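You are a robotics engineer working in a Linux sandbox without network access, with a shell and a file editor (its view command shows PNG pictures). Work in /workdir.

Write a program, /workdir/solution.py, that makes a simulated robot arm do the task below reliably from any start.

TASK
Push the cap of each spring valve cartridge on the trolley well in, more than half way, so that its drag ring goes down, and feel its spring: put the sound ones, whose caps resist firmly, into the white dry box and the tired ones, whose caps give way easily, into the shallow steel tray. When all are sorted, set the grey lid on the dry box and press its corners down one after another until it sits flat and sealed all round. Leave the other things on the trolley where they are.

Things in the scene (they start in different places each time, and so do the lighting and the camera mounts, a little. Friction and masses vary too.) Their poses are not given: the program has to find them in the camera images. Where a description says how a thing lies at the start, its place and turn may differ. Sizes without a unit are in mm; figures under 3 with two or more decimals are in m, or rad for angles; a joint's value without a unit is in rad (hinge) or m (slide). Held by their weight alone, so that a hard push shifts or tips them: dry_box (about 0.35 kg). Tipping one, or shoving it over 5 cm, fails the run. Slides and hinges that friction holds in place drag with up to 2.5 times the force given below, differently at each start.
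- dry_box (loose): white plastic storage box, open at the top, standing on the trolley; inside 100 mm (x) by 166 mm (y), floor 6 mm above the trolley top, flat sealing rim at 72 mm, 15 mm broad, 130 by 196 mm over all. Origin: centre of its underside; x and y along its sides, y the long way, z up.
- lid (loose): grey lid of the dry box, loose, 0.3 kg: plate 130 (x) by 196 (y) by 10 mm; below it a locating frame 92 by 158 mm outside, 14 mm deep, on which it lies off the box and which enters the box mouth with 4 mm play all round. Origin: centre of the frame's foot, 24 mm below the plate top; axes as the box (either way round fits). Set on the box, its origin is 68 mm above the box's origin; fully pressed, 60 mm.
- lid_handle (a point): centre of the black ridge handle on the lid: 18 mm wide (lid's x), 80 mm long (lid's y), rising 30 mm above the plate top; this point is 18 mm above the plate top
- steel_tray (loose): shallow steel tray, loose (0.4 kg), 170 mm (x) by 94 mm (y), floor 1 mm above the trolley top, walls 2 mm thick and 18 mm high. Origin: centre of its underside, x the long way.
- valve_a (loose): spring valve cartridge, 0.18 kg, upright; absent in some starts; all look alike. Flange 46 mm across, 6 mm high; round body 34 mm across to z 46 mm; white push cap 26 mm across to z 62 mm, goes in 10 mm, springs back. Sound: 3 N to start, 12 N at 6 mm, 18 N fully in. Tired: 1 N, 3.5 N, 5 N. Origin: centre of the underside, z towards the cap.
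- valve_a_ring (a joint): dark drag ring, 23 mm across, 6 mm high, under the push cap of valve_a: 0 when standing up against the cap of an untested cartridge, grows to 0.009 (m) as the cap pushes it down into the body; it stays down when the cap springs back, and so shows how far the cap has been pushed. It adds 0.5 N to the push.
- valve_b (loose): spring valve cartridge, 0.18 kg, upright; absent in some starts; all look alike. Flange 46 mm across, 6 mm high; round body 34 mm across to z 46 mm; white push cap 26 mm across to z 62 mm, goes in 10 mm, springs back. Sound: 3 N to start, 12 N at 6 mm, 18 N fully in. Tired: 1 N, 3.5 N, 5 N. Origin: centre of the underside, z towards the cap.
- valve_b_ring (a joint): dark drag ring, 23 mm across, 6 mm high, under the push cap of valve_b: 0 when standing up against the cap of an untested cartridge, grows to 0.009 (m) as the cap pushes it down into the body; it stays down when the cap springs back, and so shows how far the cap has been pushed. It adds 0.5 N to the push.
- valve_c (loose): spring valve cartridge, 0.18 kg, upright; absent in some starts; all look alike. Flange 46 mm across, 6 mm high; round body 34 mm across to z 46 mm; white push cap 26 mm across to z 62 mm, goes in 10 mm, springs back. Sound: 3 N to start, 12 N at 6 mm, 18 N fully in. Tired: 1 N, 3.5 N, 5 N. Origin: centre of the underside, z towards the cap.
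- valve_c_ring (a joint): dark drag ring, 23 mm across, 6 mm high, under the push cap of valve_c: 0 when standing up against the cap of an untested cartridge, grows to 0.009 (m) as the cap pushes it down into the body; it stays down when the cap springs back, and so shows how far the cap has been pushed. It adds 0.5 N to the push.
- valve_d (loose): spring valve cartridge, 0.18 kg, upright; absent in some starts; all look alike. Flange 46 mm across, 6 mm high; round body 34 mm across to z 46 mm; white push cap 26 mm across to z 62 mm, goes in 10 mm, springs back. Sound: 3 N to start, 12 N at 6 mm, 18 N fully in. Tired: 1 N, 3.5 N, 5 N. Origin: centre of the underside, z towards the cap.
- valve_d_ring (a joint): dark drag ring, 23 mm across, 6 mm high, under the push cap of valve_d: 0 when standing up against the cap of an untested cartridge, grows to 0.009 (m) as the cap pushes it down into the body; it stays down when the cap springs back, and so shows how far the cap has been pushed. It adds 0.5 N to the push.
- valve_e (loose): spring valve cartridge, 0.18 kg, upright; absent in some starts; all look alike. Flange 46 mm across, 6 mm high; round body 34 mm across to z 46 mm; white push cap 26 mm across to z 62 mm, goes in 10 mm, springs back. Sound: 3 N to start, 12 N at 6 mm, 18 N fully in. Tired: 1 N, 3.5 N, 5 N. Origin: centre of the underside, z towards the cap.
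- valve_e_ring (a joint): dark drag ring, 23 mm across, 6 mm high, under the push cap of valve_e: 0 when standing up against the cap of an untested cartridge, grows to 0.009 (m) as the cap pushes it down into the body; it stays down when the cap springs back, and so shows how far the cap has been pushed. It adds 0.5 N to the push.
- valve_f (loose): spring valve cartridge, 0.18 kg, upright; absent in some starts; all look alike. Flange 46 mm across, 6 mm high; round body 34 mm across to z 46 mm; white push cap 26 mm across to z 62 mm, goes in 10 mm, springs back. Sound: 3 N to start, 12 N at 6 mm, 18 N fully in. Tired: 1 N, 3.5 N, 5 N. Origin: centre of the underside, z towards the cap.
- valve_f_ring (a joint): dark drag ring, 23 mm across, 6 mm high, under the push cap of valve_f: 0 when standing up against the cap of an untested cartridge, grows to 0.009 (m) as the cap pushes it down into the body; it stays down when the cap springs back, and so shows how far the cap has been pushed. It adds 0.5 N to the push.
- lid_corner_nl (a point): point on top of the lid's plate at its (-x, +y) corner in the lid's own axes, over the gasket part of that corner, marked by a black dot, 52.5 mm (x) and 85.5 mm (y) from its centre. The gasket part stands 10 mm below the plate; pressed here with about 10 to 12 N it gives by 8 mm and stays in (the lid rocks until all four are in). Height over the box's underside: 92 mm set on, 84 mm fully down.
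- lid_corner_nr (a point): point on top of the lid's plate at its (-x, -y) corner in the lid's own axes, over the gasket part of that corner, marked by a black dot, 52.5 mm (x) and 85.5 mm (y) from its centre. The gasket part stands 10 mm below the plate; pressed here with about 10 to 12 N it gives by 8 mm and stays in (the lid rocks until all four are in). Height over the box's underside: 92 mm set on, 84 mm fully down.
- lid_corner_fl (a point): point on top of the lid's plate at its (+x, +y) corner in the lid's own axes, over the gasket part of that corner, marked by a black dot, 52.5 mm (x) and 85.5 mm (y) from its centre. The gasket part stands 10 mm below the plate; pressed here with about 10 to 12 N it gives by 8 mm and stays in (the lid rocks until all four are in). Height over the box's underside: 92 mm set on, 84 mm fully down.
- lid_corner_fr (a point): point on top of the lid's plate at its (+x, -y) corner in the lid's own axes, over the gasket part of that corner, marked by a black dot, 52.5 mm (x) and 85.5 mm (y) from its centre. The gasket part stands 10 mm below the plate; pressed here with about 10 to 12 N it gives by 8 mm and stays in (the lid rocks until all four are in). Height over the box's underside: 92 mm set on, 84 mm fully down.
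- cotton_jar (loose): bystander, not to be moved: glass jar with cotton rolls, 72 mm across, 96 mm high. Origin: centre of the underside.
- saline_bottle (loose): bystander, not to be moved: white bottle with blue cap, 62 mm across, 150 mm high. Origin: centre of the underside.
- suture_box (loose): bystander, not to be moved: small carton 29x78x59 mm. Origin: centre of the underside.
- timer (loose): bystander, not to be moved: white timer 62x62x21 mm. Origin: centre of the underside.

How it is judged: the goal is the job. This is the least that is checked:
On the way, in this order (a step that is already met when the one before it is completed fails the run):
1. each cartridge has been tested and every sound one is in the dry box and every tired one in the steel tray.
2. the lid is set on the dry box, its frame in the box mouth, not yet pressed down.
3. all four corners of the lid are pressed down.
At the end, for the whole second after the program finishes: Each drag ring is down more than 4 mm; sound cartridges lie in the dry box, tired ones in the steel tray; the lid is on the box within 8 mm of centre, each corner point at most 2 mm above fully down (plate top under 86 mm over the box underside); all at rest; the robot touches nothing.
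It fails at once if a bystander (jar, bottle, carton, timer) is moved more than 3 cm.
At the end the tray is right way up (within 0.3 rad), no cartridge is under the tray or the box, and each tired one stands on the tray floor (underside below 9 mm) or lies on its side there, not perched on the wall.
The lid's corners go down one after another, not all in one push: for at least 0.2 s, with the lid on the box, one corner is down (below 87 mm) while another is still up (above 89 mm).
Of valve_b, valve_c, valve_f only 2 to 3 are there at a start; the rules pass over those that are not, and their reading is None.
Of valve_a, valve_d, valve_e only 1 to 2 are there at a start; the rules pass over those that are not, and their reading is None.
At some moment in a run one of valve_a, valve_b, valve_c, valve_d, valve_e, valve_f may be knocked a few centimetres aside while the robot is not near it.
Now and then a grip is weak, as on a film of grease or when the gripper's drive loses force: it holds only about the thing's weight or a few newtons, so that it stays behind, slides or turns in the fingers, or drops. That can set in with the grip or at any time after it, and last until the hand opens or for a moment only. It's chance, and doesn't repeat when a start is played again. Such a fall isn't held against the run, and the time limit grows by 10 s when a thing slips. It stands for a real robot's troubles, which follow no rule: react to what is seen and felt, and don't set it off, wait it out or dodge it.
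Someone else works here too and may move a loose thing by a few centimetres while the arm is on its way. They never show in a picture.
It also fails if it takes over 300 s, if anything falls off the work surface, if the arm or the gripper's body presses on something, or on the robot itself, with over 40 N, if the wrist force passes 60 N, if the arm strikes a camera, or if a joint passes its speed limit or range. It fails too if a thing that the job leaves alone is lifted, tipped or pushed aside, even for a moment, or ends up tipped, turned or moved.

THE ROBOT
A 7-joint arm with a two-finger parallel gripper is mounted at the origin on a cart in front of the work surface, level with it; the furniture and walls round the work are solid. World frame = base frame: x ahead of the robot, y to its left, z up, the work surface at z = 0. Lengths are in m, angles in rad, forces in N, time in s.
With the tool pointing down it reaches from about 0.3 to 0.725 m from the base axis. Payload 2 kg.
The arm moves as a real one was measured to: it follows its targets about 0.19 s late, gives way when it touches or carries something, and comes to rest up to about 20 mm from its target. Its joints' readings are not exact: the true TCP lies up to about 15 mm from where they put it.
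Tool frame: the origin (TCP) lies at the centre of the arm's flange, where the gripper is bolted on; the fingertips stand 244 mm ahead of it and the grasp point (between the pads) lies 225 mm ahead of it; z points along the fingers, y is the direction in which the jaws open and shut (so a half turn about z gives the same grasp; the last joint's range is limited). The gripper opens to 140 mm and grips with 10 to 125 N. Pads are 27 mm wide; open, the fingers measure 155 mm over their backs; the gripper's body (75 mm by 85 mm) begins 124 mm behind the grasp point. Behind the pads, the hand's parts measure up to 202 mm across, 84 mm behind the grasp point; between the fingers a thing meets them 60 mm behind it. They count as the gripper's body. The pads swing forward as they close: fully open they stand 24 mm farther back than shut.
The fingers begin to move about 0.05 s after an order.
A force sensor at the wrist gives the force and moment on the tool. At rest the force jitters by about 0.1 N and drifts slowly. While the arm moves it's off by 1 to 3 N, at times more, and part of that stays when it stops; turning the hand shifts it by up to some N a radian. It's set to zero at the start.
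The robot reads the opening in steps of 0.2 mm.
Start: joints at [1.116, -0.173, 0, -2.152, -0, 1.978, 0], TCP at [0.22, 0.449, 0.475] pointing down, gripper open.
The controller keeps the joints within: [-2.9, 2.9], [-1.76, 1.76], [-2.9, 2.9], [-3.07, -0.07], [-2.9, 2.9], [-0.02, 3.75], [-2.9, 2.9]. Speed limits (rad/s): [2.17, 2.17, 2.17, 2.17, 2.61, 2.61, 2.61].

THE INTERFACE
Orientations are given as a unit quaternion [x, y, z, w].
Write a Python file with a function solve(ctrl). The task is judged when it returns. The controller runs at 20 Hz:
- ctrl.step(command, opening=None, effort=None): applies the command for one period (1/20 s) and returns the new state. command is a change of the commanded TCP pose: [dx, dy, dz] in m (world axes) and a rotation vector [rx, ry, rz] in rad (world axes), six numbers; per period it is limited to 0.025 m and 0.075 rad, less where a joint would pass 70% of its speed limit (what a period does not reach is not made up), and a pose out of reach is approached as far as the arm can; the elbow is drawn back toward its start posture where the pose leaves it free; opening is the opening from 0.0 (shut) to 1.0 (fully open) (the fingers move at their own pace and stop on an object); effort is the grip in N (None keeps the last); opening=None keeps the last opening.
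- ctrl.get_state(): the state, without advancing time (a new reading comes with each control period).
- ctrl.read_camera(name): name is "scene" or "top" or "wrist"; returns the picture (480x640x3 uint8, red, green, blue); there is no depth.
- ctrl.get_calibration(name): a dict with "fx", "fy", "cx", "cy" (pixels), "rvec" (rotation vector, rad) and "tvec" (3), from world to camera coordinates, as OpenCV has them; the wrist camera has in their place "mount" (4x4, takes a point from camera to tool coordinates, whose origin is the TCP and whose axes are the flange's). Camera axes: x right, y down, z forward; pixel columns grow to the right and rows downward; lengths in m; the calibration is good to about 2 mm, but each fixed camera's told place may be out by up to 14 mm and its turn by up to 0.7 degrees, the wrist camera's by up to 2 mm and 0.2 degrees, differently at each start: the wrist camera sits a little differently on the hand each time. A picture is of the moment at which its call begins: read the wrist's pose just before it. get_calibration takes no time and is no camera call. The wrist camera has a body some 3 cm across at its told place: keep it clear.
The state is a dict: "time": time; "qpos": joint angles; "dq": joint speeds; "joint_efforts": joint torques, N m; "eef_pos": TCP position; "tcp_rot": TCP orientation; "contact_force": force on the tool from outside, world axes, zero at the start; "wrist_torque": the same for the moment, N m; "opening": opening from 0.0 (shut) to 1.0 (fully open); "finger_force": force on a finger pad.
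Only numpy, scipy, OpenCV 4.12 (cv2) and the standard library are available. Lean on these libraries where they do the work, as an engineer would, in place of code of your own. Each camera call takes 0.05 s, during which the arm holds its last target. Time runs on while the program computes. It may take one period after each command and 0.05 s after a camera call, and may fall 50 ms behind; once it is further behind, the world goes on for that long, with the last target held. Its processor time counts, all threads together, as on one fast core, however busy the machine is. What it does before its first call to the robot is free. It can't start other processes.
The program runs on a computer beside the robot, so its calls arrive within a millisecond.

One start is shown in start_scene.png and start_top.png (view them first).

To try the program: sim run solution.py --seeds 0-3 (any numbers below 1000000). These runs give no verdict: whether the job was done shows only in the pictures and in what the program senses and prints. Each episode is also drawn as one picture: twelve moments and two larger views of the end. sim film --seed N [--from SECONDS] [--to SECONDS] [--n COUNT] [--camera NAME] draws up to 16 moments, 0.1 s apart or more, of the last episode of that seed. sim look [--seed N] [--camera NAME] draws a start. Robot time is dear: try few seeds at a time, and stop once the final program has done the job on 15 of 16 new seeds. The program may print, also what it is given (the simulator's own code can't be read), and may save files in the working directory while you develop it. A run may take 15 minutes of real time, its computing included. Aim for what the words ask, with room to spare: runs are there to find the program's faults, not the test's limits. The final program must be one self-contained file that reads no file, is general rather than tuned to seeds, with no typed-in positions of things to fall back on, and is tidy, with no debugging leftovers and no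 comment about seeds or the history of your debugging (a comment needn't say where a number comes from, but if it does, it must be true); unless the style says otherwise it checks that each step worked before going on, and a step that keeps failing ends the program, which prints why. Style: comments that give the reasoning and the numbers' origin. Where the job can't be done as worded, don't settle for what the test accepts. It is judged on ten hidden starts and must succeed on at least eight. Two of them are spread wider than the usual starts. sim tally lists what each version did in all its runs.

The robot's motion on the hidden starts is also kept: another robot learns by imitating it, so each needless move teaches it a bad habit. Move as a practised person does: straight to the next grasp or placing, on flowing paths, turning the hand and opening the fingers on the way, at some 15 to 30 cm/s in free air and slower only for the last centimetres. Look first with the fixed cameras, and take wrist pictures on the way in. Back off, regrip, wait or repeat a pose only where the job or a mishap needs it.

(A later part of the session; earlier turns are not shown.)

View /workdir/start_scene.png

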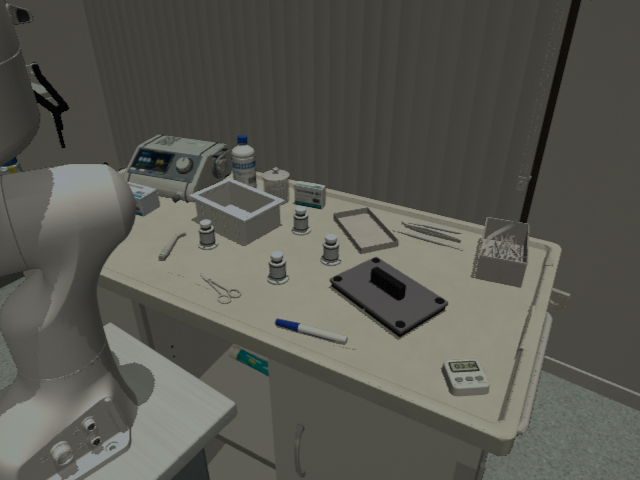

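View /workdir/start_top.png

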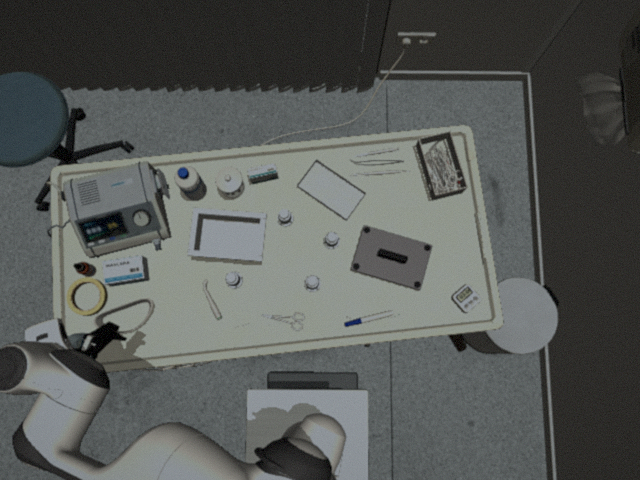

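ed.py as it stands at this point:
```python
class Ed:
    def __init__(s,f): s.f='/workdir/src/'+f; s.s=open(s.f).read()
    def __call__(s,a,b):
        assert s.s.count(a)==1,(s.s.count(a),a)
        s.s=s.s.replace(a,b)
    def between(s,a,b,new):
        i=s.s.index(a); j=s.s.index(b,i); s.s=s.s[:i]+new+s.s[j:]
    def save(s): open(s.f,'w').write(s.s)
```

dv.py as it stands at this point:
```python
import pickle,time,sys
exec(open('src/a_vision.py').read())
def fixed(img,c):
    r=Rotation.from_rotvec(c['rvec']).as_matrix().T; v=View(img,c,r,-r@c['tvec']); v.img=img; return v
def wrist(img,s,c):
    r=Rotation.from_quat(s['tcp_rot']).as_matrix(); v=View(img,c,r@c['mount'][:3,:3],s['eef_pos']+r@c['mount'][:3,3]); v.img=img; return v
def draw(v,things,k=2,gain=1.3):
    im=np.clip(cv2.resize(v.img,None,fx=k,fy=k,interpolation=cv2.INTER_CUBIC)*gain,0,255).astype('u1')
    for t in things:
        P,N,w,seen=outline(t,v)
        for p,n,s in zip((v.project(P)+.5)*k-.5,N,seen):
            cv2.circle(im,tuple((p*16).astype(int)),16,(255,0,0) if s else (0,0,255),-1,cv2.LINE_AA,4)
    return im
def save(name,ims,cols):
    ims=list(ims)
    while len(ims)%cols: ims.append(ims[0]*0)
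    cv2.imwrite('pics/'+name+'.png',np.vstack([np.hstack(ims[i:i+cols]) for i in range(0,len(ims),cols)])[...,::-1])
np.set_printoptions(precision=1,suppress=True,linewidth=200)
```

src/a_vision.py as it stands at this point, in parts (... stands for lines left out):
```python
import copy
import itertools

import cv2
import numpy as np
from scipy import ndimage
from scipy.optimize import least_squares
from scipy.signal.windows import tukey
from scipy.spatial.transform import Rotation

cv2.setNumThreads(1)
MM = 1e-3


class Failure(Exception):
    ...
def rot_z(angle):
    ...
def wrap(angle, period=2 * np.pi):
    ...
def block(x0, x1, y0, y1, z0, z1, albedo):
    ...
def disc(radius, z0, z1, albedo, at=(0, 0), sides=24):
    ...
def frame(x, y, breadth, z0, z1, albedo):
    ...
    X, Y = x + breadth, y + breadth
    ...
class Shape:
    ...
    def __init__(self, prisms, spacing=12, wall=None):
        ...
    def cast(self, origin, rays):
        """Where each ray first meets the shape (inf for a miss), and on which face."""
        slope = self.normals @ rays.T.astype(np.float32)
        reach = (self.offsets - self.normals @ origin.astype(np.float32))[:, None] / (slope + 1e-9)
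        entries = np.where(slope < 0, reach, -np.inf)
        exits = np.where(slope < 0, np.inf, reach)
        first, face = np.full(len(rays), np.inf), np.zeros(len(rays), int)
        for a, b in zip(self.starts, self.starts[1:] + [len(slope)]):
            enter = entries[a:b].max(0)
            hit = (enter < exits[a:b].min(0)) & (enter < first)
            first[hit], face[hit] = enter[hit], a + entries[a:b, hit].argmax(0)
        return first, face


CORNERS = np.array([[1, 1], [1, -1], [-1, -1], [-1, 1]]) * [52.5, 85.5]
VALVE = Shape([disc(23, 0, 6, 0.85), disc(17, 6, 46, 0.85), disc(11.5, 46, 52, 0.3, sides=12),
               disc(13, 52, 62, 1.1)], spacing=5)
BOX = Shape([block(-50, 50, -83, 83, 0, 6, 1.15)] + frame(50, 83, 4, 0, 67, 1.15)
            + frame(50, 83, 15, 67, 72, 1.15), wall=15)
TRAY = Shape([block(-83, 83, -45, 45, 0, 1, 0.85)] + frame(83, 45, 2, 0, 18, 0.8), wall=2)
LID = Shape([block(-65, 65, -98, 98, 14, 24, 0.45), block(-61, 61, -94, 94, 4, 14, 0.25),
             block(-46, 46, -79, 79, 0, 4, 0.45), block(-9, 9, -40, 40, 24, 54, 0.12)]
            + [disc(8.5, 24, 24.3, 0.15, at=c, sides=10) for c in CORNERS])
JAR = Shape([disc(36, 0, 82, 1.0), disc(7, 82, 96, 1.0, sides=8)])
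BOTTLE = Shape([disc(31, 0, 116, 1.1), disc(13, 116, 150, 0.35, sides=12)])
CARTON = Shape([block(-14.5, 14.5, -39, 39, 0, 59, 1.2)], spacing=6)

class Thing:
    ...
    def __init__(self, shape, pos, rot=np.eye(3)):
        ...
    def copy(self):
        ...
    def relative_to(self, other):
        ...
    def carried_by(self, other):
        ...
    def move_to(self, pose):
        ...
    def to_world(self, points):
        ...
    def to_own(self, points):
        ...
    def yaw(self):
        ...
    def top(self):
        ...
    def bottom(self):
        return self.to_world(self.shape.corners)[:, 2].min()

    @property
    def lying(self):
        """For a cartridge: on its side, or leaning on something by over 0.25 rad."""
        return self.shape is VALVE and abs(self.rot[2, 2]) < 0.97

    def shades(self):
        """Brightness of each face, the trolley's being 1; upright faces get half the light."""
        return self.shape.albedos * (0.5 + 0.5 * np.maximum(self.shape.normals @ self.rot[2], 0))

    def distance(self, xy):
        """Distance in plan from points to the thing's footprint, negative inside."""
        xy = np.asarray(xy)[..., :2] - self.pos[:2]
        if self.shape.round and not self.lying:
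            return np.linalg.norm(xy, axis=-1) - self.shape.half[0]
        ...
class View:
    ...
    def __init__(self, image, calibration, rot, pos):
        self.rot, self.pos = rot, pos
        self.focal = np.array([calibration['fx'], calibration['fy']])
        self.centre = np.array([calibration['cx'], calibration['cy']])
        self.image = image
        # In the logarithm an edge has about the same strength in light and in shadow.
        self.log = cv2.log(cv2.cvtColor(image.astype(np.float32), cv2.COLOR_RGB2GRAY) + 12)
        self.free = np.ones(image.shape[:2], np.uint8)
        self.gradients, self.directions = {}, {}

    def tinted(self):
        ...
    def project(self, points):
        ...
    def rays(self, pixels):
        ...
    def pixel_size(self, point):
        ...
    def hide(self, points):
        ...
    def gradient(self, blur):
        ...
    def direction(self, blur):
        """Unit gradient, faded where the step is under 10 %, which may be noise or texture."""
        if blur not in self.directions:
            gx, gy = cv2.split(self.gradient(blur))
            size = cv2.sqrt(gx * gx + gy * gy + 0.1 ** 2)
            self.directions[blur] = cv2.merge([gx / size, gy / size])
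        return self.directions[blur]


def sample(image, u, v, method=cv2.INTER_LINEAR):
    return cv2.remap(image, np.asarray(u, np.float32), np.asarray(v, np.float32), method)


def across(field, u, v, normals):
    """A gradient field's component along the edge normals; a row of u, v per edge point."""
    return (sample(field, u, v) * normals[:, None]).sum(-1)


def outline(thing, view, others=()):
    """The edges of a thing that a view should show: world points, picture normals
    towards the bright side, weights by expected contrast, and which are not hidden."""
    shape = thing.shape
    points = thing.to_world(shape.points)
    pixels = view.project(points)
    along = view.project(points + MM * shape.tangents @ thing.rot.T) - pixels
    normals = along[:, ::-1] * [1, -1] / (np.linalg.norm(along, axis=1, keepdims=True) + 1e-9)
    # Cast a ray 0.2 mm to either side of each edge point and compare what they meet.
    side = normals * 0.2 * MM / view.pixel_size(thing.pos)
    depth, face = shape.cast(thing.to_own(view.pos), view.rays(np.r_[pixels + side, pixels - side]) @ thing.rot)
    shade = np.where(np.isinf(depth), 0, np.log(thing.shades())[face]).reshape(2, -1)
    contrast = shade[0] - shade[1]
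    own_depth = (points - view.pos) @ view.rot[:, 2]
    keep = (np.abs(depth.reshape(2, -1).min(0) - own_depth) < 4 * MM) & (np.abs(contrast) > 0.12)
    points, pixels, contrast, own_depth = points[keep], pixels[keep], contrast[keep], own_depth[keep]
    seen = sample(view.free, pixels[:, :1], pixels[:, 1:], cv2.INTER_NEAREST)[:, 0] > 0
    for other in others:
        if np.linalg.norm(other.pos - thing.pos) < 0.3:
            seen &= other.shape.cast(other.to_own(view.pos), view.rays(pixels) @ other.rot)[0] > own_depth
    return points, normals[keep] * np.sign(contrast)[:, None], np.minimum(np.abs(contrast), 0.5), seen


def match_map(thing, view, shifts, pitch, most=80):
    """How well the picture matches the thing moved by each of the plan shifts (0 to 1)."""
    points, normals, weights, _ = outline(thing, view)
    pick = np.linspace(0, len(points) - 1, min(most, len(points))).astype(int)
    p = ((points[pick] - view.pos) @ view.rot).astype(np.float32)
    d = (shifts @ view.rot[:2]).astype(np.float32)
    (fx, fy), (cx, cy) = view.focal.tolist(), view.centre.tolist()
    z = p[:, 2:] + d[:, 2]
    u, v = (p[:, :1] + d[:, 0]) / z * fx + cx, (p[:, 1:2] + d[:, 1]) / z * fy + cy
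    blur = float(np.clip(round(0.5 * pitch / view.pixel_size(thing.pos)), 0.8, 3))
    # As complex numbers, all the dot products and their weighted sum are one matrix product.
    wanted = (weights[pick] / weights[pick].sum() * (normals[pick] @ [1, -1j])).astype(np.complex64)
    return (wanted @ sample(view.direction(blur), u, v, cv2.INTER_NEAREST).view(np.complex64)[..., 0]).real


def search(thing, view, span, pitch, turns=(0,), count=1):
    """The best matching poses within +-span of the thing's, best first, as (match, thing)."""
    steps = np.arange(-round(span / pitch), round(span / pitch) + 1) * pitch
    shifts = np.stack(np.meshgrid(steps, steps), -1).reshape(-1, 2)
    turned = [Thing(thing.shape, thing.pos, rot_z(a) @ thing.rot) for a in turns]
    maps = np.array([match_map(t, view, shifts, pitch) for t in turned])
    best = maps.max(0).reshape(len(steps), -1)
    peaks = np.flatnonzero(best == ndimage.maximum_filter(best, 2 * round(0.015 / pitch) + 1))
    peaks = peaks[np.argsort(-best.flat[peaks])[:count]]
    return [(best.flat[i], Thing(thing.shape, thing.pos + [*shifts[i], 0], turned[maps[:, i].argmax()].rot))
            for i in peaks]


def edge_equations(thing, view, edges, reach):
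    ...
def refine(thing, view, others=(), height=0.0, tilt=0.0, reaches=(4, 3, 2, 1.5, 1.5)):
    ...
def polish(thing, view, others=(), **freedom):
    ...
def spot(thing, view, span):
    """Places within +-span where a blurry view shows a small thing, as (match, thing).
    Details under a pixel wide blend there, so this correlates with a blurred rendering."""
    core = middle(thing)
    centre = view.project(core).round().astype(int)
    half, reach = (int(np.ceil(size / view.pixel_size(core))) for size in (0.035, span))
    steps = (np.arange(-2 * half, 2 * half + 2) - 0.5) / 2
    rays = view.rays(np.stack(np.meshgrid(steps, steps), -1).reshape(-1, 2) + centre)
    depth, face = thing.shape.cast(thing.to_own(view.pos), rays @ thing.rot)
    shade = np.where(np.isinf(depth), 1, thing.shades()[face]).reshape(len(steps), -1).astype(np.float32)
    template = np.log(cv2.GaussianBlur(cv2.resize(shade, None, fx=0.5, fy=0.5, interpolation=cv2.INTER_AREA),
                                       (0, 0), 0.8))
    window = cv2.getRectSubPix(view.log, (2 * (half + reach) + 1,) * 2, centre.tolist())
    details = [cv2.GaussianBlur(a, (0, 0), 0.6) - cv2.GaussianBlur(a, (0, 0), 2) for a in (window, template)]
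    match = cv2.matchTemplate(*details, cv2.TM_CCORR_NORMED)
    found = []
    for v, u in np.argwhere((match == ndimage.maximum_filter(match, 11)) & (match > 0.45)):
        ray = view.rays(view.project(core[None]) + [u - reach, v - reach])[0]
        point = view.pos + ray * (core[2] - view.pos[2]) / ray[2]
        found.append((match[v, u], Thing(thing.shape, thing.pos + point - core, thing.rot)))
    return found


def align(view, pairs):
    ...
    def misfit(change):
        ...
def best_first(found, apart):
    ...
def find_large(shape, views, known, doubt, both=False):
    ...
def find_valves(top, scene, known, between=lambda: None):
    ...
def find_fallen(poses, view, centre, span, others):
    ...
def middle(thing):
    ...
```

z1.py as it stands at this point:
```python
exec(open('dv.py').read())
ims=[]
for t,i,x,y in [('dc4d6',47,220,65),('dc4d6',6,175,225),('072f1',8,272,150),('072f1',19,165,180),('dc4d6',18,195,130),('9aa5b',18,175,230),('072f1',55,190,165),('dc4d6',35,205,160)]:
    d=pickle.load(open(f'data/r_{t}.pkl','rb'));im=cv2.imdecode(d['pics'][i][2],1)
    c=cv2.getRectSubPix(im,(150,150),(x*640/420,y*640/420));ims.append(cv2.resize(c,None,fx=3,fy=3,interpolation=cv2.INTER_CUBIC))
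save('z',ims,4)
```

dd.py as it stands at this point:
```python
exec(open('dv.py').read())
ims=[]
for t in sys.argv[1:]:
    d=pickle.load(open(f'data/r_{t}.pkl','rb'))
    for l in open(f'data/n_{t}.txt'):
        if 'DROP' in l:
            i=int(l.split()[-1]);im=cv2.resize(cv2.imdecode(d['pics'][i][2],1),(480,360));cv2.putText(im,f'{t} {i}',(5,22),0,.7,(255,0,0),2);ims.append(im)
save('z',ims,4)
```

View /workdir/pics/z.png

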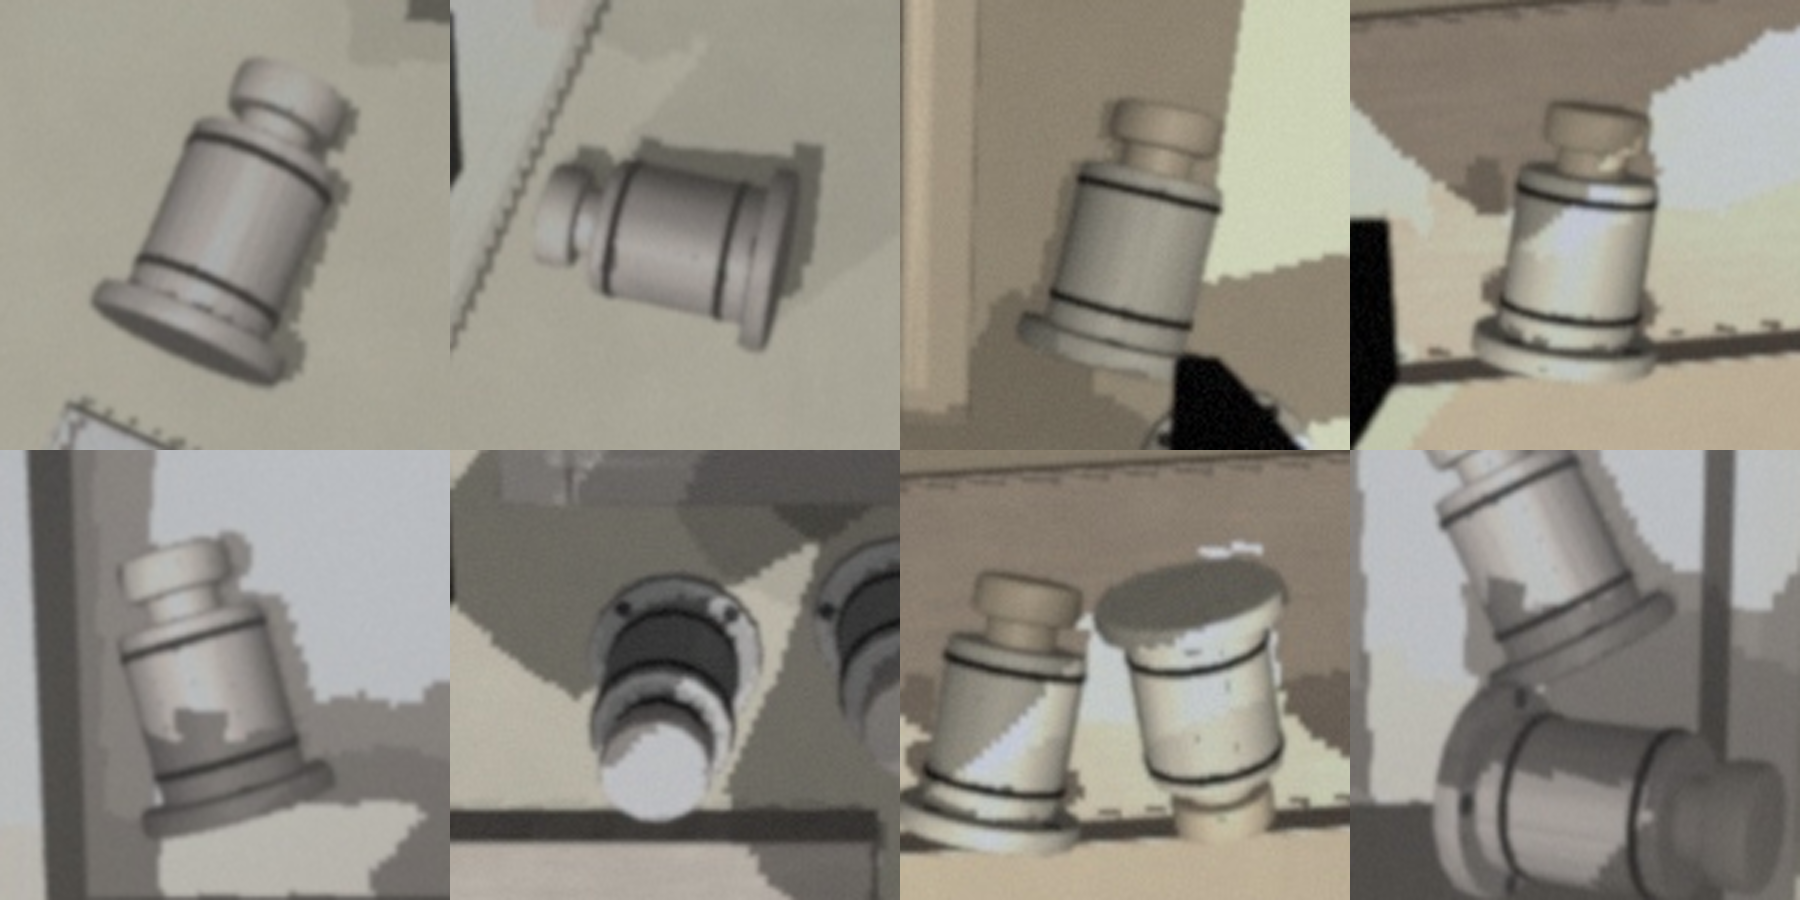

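```bash
cd /workdir; cat > e1.py <<'E'
from ed import Ed
e=Ed('a_vision.py')
e("from scipy.signal.windows import tukey\n","")
e("""               disc(13, 52, 62, 1.1)], spacing=5)
""","""               disc(13, 52, 62, 1.1)], spacing=5)
# On its side a cartridge has a faint outline, but shows two black bands round its body.
BANDS = (12.5, 40.5)
FALLEN_VALVE = Shape([disc(23, 0, 6, 0.85), disc(17, 6, 46, 0.85), disc(13, 52, 62, 1.1)]
                     + [disc(17.3, z - 0.8, z + 0.8, 0.15) for z in BANDS], spacing=12)
""")
e("""    def shades(self):
        \"\"\"Brightness of each face, the trolley's being 1; upright faces get half the light.\"\"\"
        return self.shape.albedos * (0.5 + 0.5 * np.maximum(self.shape.normals @ self.rot[2], 0))
""","""    @property
    def looks(self):
        return FALLEN_VALVE if self.lying else self.shape

    def shades(self):
        \"\"\"Brightness of each face, the trolley's being 1; upright faces get half the light.\"\"\"
        return self.looks.albedos * (0.5 + 0.5 * np.maximum(self.looks.normals @ self.rot[2], 0))
""")
e("""    shape = thing.shape
    points = thing.to_world(shape.points)""","""    shape = thing.looks
    points = thing.to_world(shape.points)""")
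e("depth, face = thing.shape.cast(thing.to_own(view.pos), rays @ thing.rot)","depth, face = thing.looks.cast(thing.to_own(view.pos), rays @ thing.rot)")
e("""        return self.directions[blur]

""","""        return self.directions[blur]

    def lines(self, blur):
        \"\"\"Thin dark lines, as (cos, sin) of twice their normal's angle, faded where faint.\"\"\"
        if blur not in self.line_fields:
            dark = cv2.morphologyEx(self.log, cv2.MORPH_BLACKHAT, np.ones((5, 5))) * self.free
            dark = cv2.GaussianBlur(np.minimum(dark, 0.5), (0, 0), blur)
            xx, xy, yy = (cv2.Sobel(dark, -1, *d, scale=-blur ** 3 / 2) for d in ((2, 0), (1, 1), (0, 2)))
            self.line_fields[blur] = cv2.merge([xx - yy, 2 * xy]) * (xx + yy > 0)[..., None]
        return self.line_fields[blur]

""")
e("self.gradients, self.directions = {}, {}\n","self.gradients, self.directions, self.line_fields = {}, {}, {}\n")
e.save()
E
python3 e1.py
cat > t7.py <<'E'
exec(open('dv.py').read())
def mask(v,s):
    hand=Thing(None,s['eef_pos'],Rotation.from_quat(s['tcp_rot']).as_matrix());inner=s['opening']*70
    for part in ([(14, inner, 244), (14, inner + 8, 244), (14, inner, 175), (14, inner + 10, 175)],[(14, inner, 203), (14, inner + 17, 203), (14, inner, 160), (14, inner + 17, 160)],[(15, inner, 175), (15, inner + 36, 180), (20, 8, 90), (20, 62, 90)]):
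        for side in (1,-1): v.hide(hand.to_world(MM*np.array([(q*x,side*y,z) for x,y,z in part for q in(1,-1)])))
    return hand.to_world(np.array([0,0,.244]))
def drops():
    for t in '9aa5b 072f1 dc4d6'.split():
        d=pickle.load(open(f'data/r_{t}.pkl','rb'))
        for l in open(f'data/n_{t}.txt'):
            if 'DROP' in l:
                i=int(l.split()[-1]);n,s,im=d['pics'][i];v=wrist(cv2.imdecode(im,1),s,d['cal'][n]);tip=mask(v,s);yield t,i,v,tip
if __name__=='__main__':
    ims=[]
    for t,i,v,tip in list(drops())[8:20]:
        f=v.lines(2.);m=np.linalg.norm(f,axis=2);print(m.max());ims.append(cv2.cvtColor(np.clip(m*200,0,255).astype('u1'),8))
    save('z',ims,3)
E
python3 t7.py
```

View /workdir/pics/z.png

```text
0.8892937
0.85553384
0.8777001
0.9131399
0.8606321
0.8637944
0.9116916
0.90083075
0.8546968
0.89680856
0.9403646
0.8691724
```

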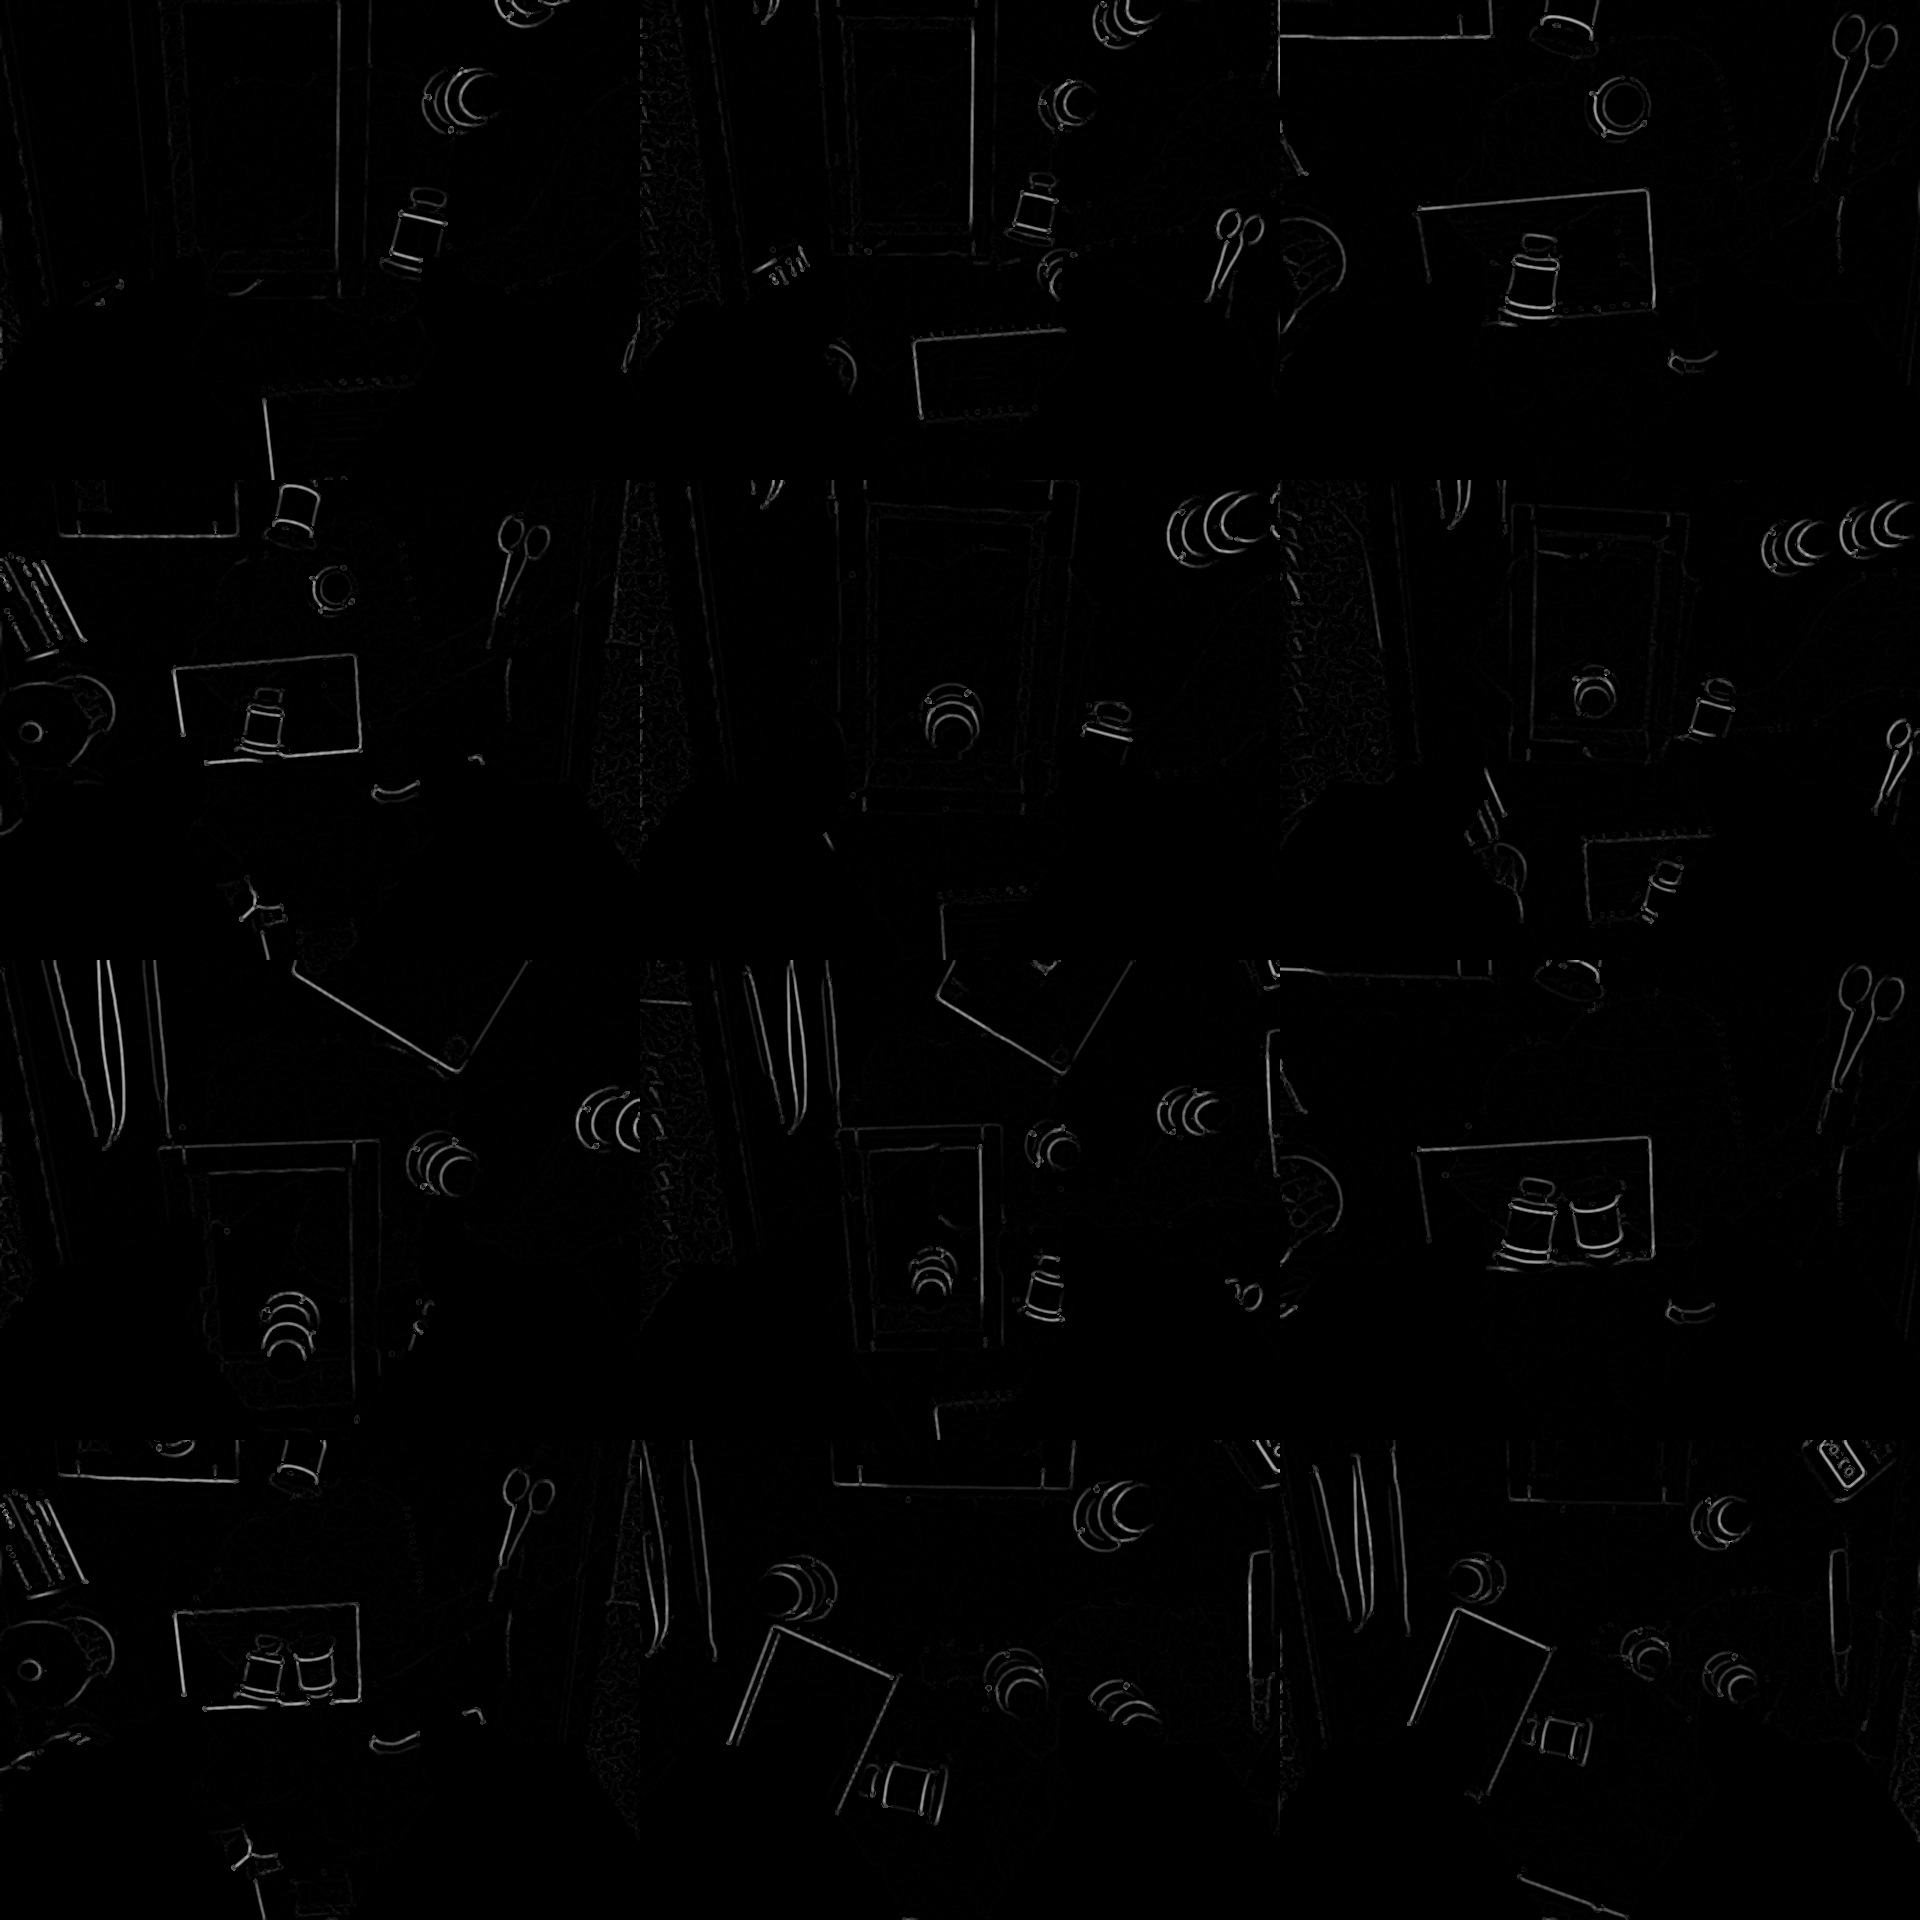

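```bash
cd /workdir; cat > e2.py <<'E'
from ed import Ed
e=Ed('a_vision.py')
e.between("def match_map(","def search(",'''def correlate(field, view, points, wanted, shifts):
    """For each plan shift of the points, the sum of the field's dot products with `wanted`.
    With vectors as complex numbers, that is one matrix product."""
    p = ((points - view.pos) @ view.rot).astype(np.float32)
    d = (shifts @ view.rot[:2]).astype(np.float32)
    (fx, fy), (cx, cy) = view.focal.tolist(), view.centre.tolist()
    z = p[:, 2:] + d[:, 2]
    u, v = (p[:, :1] + d[:, 0]) / z * fx + cx, (p[:, 1:2] + d[:, 1]) / z * fy + cy
    values = sample(field, u, v, cv2.INTER_NEAREST).view(np.complex64)[..., 0]
    return (wanted.conj().astype(np.complex64) @ values).real


def band_map(valve, view, shifts, blur):
    """How clearly the fainter of a cartridge's bands shows, for each of the plan shifts."""
    eye = valve.to_own(view.pos)
    angles = np.arctan2(eye[1], eye[0]) + np.linspace(-1.1, 1.1, 9)
    matches = []
    for z in BANDS:
        points = valve.to_world(MM * np.c_[17 * np.cos(angles), 17 * np.sin(angles), np.full(9, z)])
        normals = np.gradient(view.project(points) @ [1j, -1])
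        matches.append(correlate(view.lines(blur), view, points, (normals / abs(normals)) ** 2 / 9, shifts))
    return np.minimum(*matches)


def match_map(thing, view, shifts, pitch, most=80):
    """How well the picture matches the thing moved by each of the plan shifts (0 to 1)."""
    blur = float(np.clip(round(0.5 * pitch / view.pixel_size(thing.pos)), 0.8, 3))
    if thing.lying:
        return band_map(thing, view, shifts, blur + 1)
    points, normals, weights, _ = outline(thing, view)
    pick = np.linspace(0, len(points) - 1, min(most, len(points))).astype(int)
    wanted = weights[pick] / weights[pick].sum() * (normals[pick] @ [1, 1j])
    return correlate(view.direction(blur), view, points[pick], wanted, shifts)


''')
e.save()
E
python3 e2.py
cat > t8.py <<'E'
exec(open('t7.py').read().split("if __name__")[0])
def resting(shape, level, axis, angle):
    rot = Rotation.from_euler(axis, angle).as_matrix()
    t=Thing(shape, [0, 0, level - Thing(shape, [0, 0, 0], rot).bottom], rot)
    return t
def turned(t,rv):
    R=Rotation.from_rotvec(rv).as_matrix(); m=t.to_world(np.array([0,0,.0265])); return Thing(t.shape,m+R@(t.pos-m),R@t.rot)
def find(view,centre,span):
    tiles=round(span/.06); steps = (2 * np.arange(tiles) + 1 - tiles) * span / tiles
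    out=[]
    for cls,angs in(('up',(0,)),('ly',(.6,1.1,1.72,2.2))):
        found=[]
        for a in angs:
            pose=resting(VALVE,.009,'y',a)
            turns=(0,) if not pose.lying else np.arange(30)*np.pi/15
            for x,y in itertools.product(steps,steps):
                start=Thing(VALVE,pose.pos+[centre[0]+x,centre[1]+y,0],pose.rot)
                if np.all(np.abs(view.project(start.pos)-view.centre)<view.centre+60):
                    found+=search(start,view,span/tiles,.003,turns,2)
        for m0,th in sorted(found,key=lambda f:-f[0])[:10]:
            gs=[th]
            if th.lying: gs.append(turned(th,np.pi*np.cross(th.rot[:,2],np.cross([0,0,1],th.rot[:,2]))/np.linalg.norm(th.rot[:2,2])))
            for g in gs:
                for _ in range(2):
                    g,m,sh=refine(g,view,(),height=.004,tilt=.15 if g.lying else .01,reaches=(4,3,2))
                out.append((m,g,m0,band_map(g,view,np.zeros((1,2)),1.5)[0],sh))
    kept=[]
    for o in sorted(out,key=lambda o:-o[0]-o[3]):
        if all(np.linalg.norm(middle(o[1])-middle(k[1]))>.03 for k in kept): kept.append(o)
    return kept
ims=[]
for t,i,v,tip in drops():
    t0=time.time();r=find(v,tip,.12 if tip[2]<.2 else .24);print(t,i,'%.2fs'%(time.time()-t0))
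    im=draw(v,[o[1] for o in r if o[0]>.3],1,1.1)
    for m,g,m0,b,sh in r:
        if m>.25: cv2.putText(im,'%d/%d %.1f'%(m*100,b*100,np.arccos(g.rot[2,2])),tuple(v.project(middle(g)).astype(int)+[-40,55]),0,.6,(0,0,255) if g.lying else (0,120,0),2)
    ims.append(cv2.resize(im,(480,360),interpolation=cv2.INTER_AREA))
save('z',ims,4)
E
python3 t8.py | tr '\n' ' '
```

View /workdir/pics/z.png

```text
9aa5b 8 0.54s 9aa5b 9 1.62s 9aa5b 18 0.58s 9aa5b 19 1.85s 9aa5b 31 0.59s 9aa5b 32 1.77s 9aa5b 42 0.68s 9aa5b 43 1.95s 072f1 8 0.75s 072f1 9 2.33s 072f1 19 0.90s 072f1 20 2.13s 072f1 32 0.88s 072f1 33 1.31s 072f1 44 0.46s 072f1 45 1.69s 072f1 55 0.52s 072f1 56 1.54s dc4d6 6 0.65s dc4d6 7 1.68s dc4d6 18 0.69s dc4d6 19 1.74s dc4d6 35 0.50s dc4d6 36 1.79s dc4d6 47 0.57s dc4d6 48 1.18s dc4d6 57 0.79s dc4d6 58 1.69s
```

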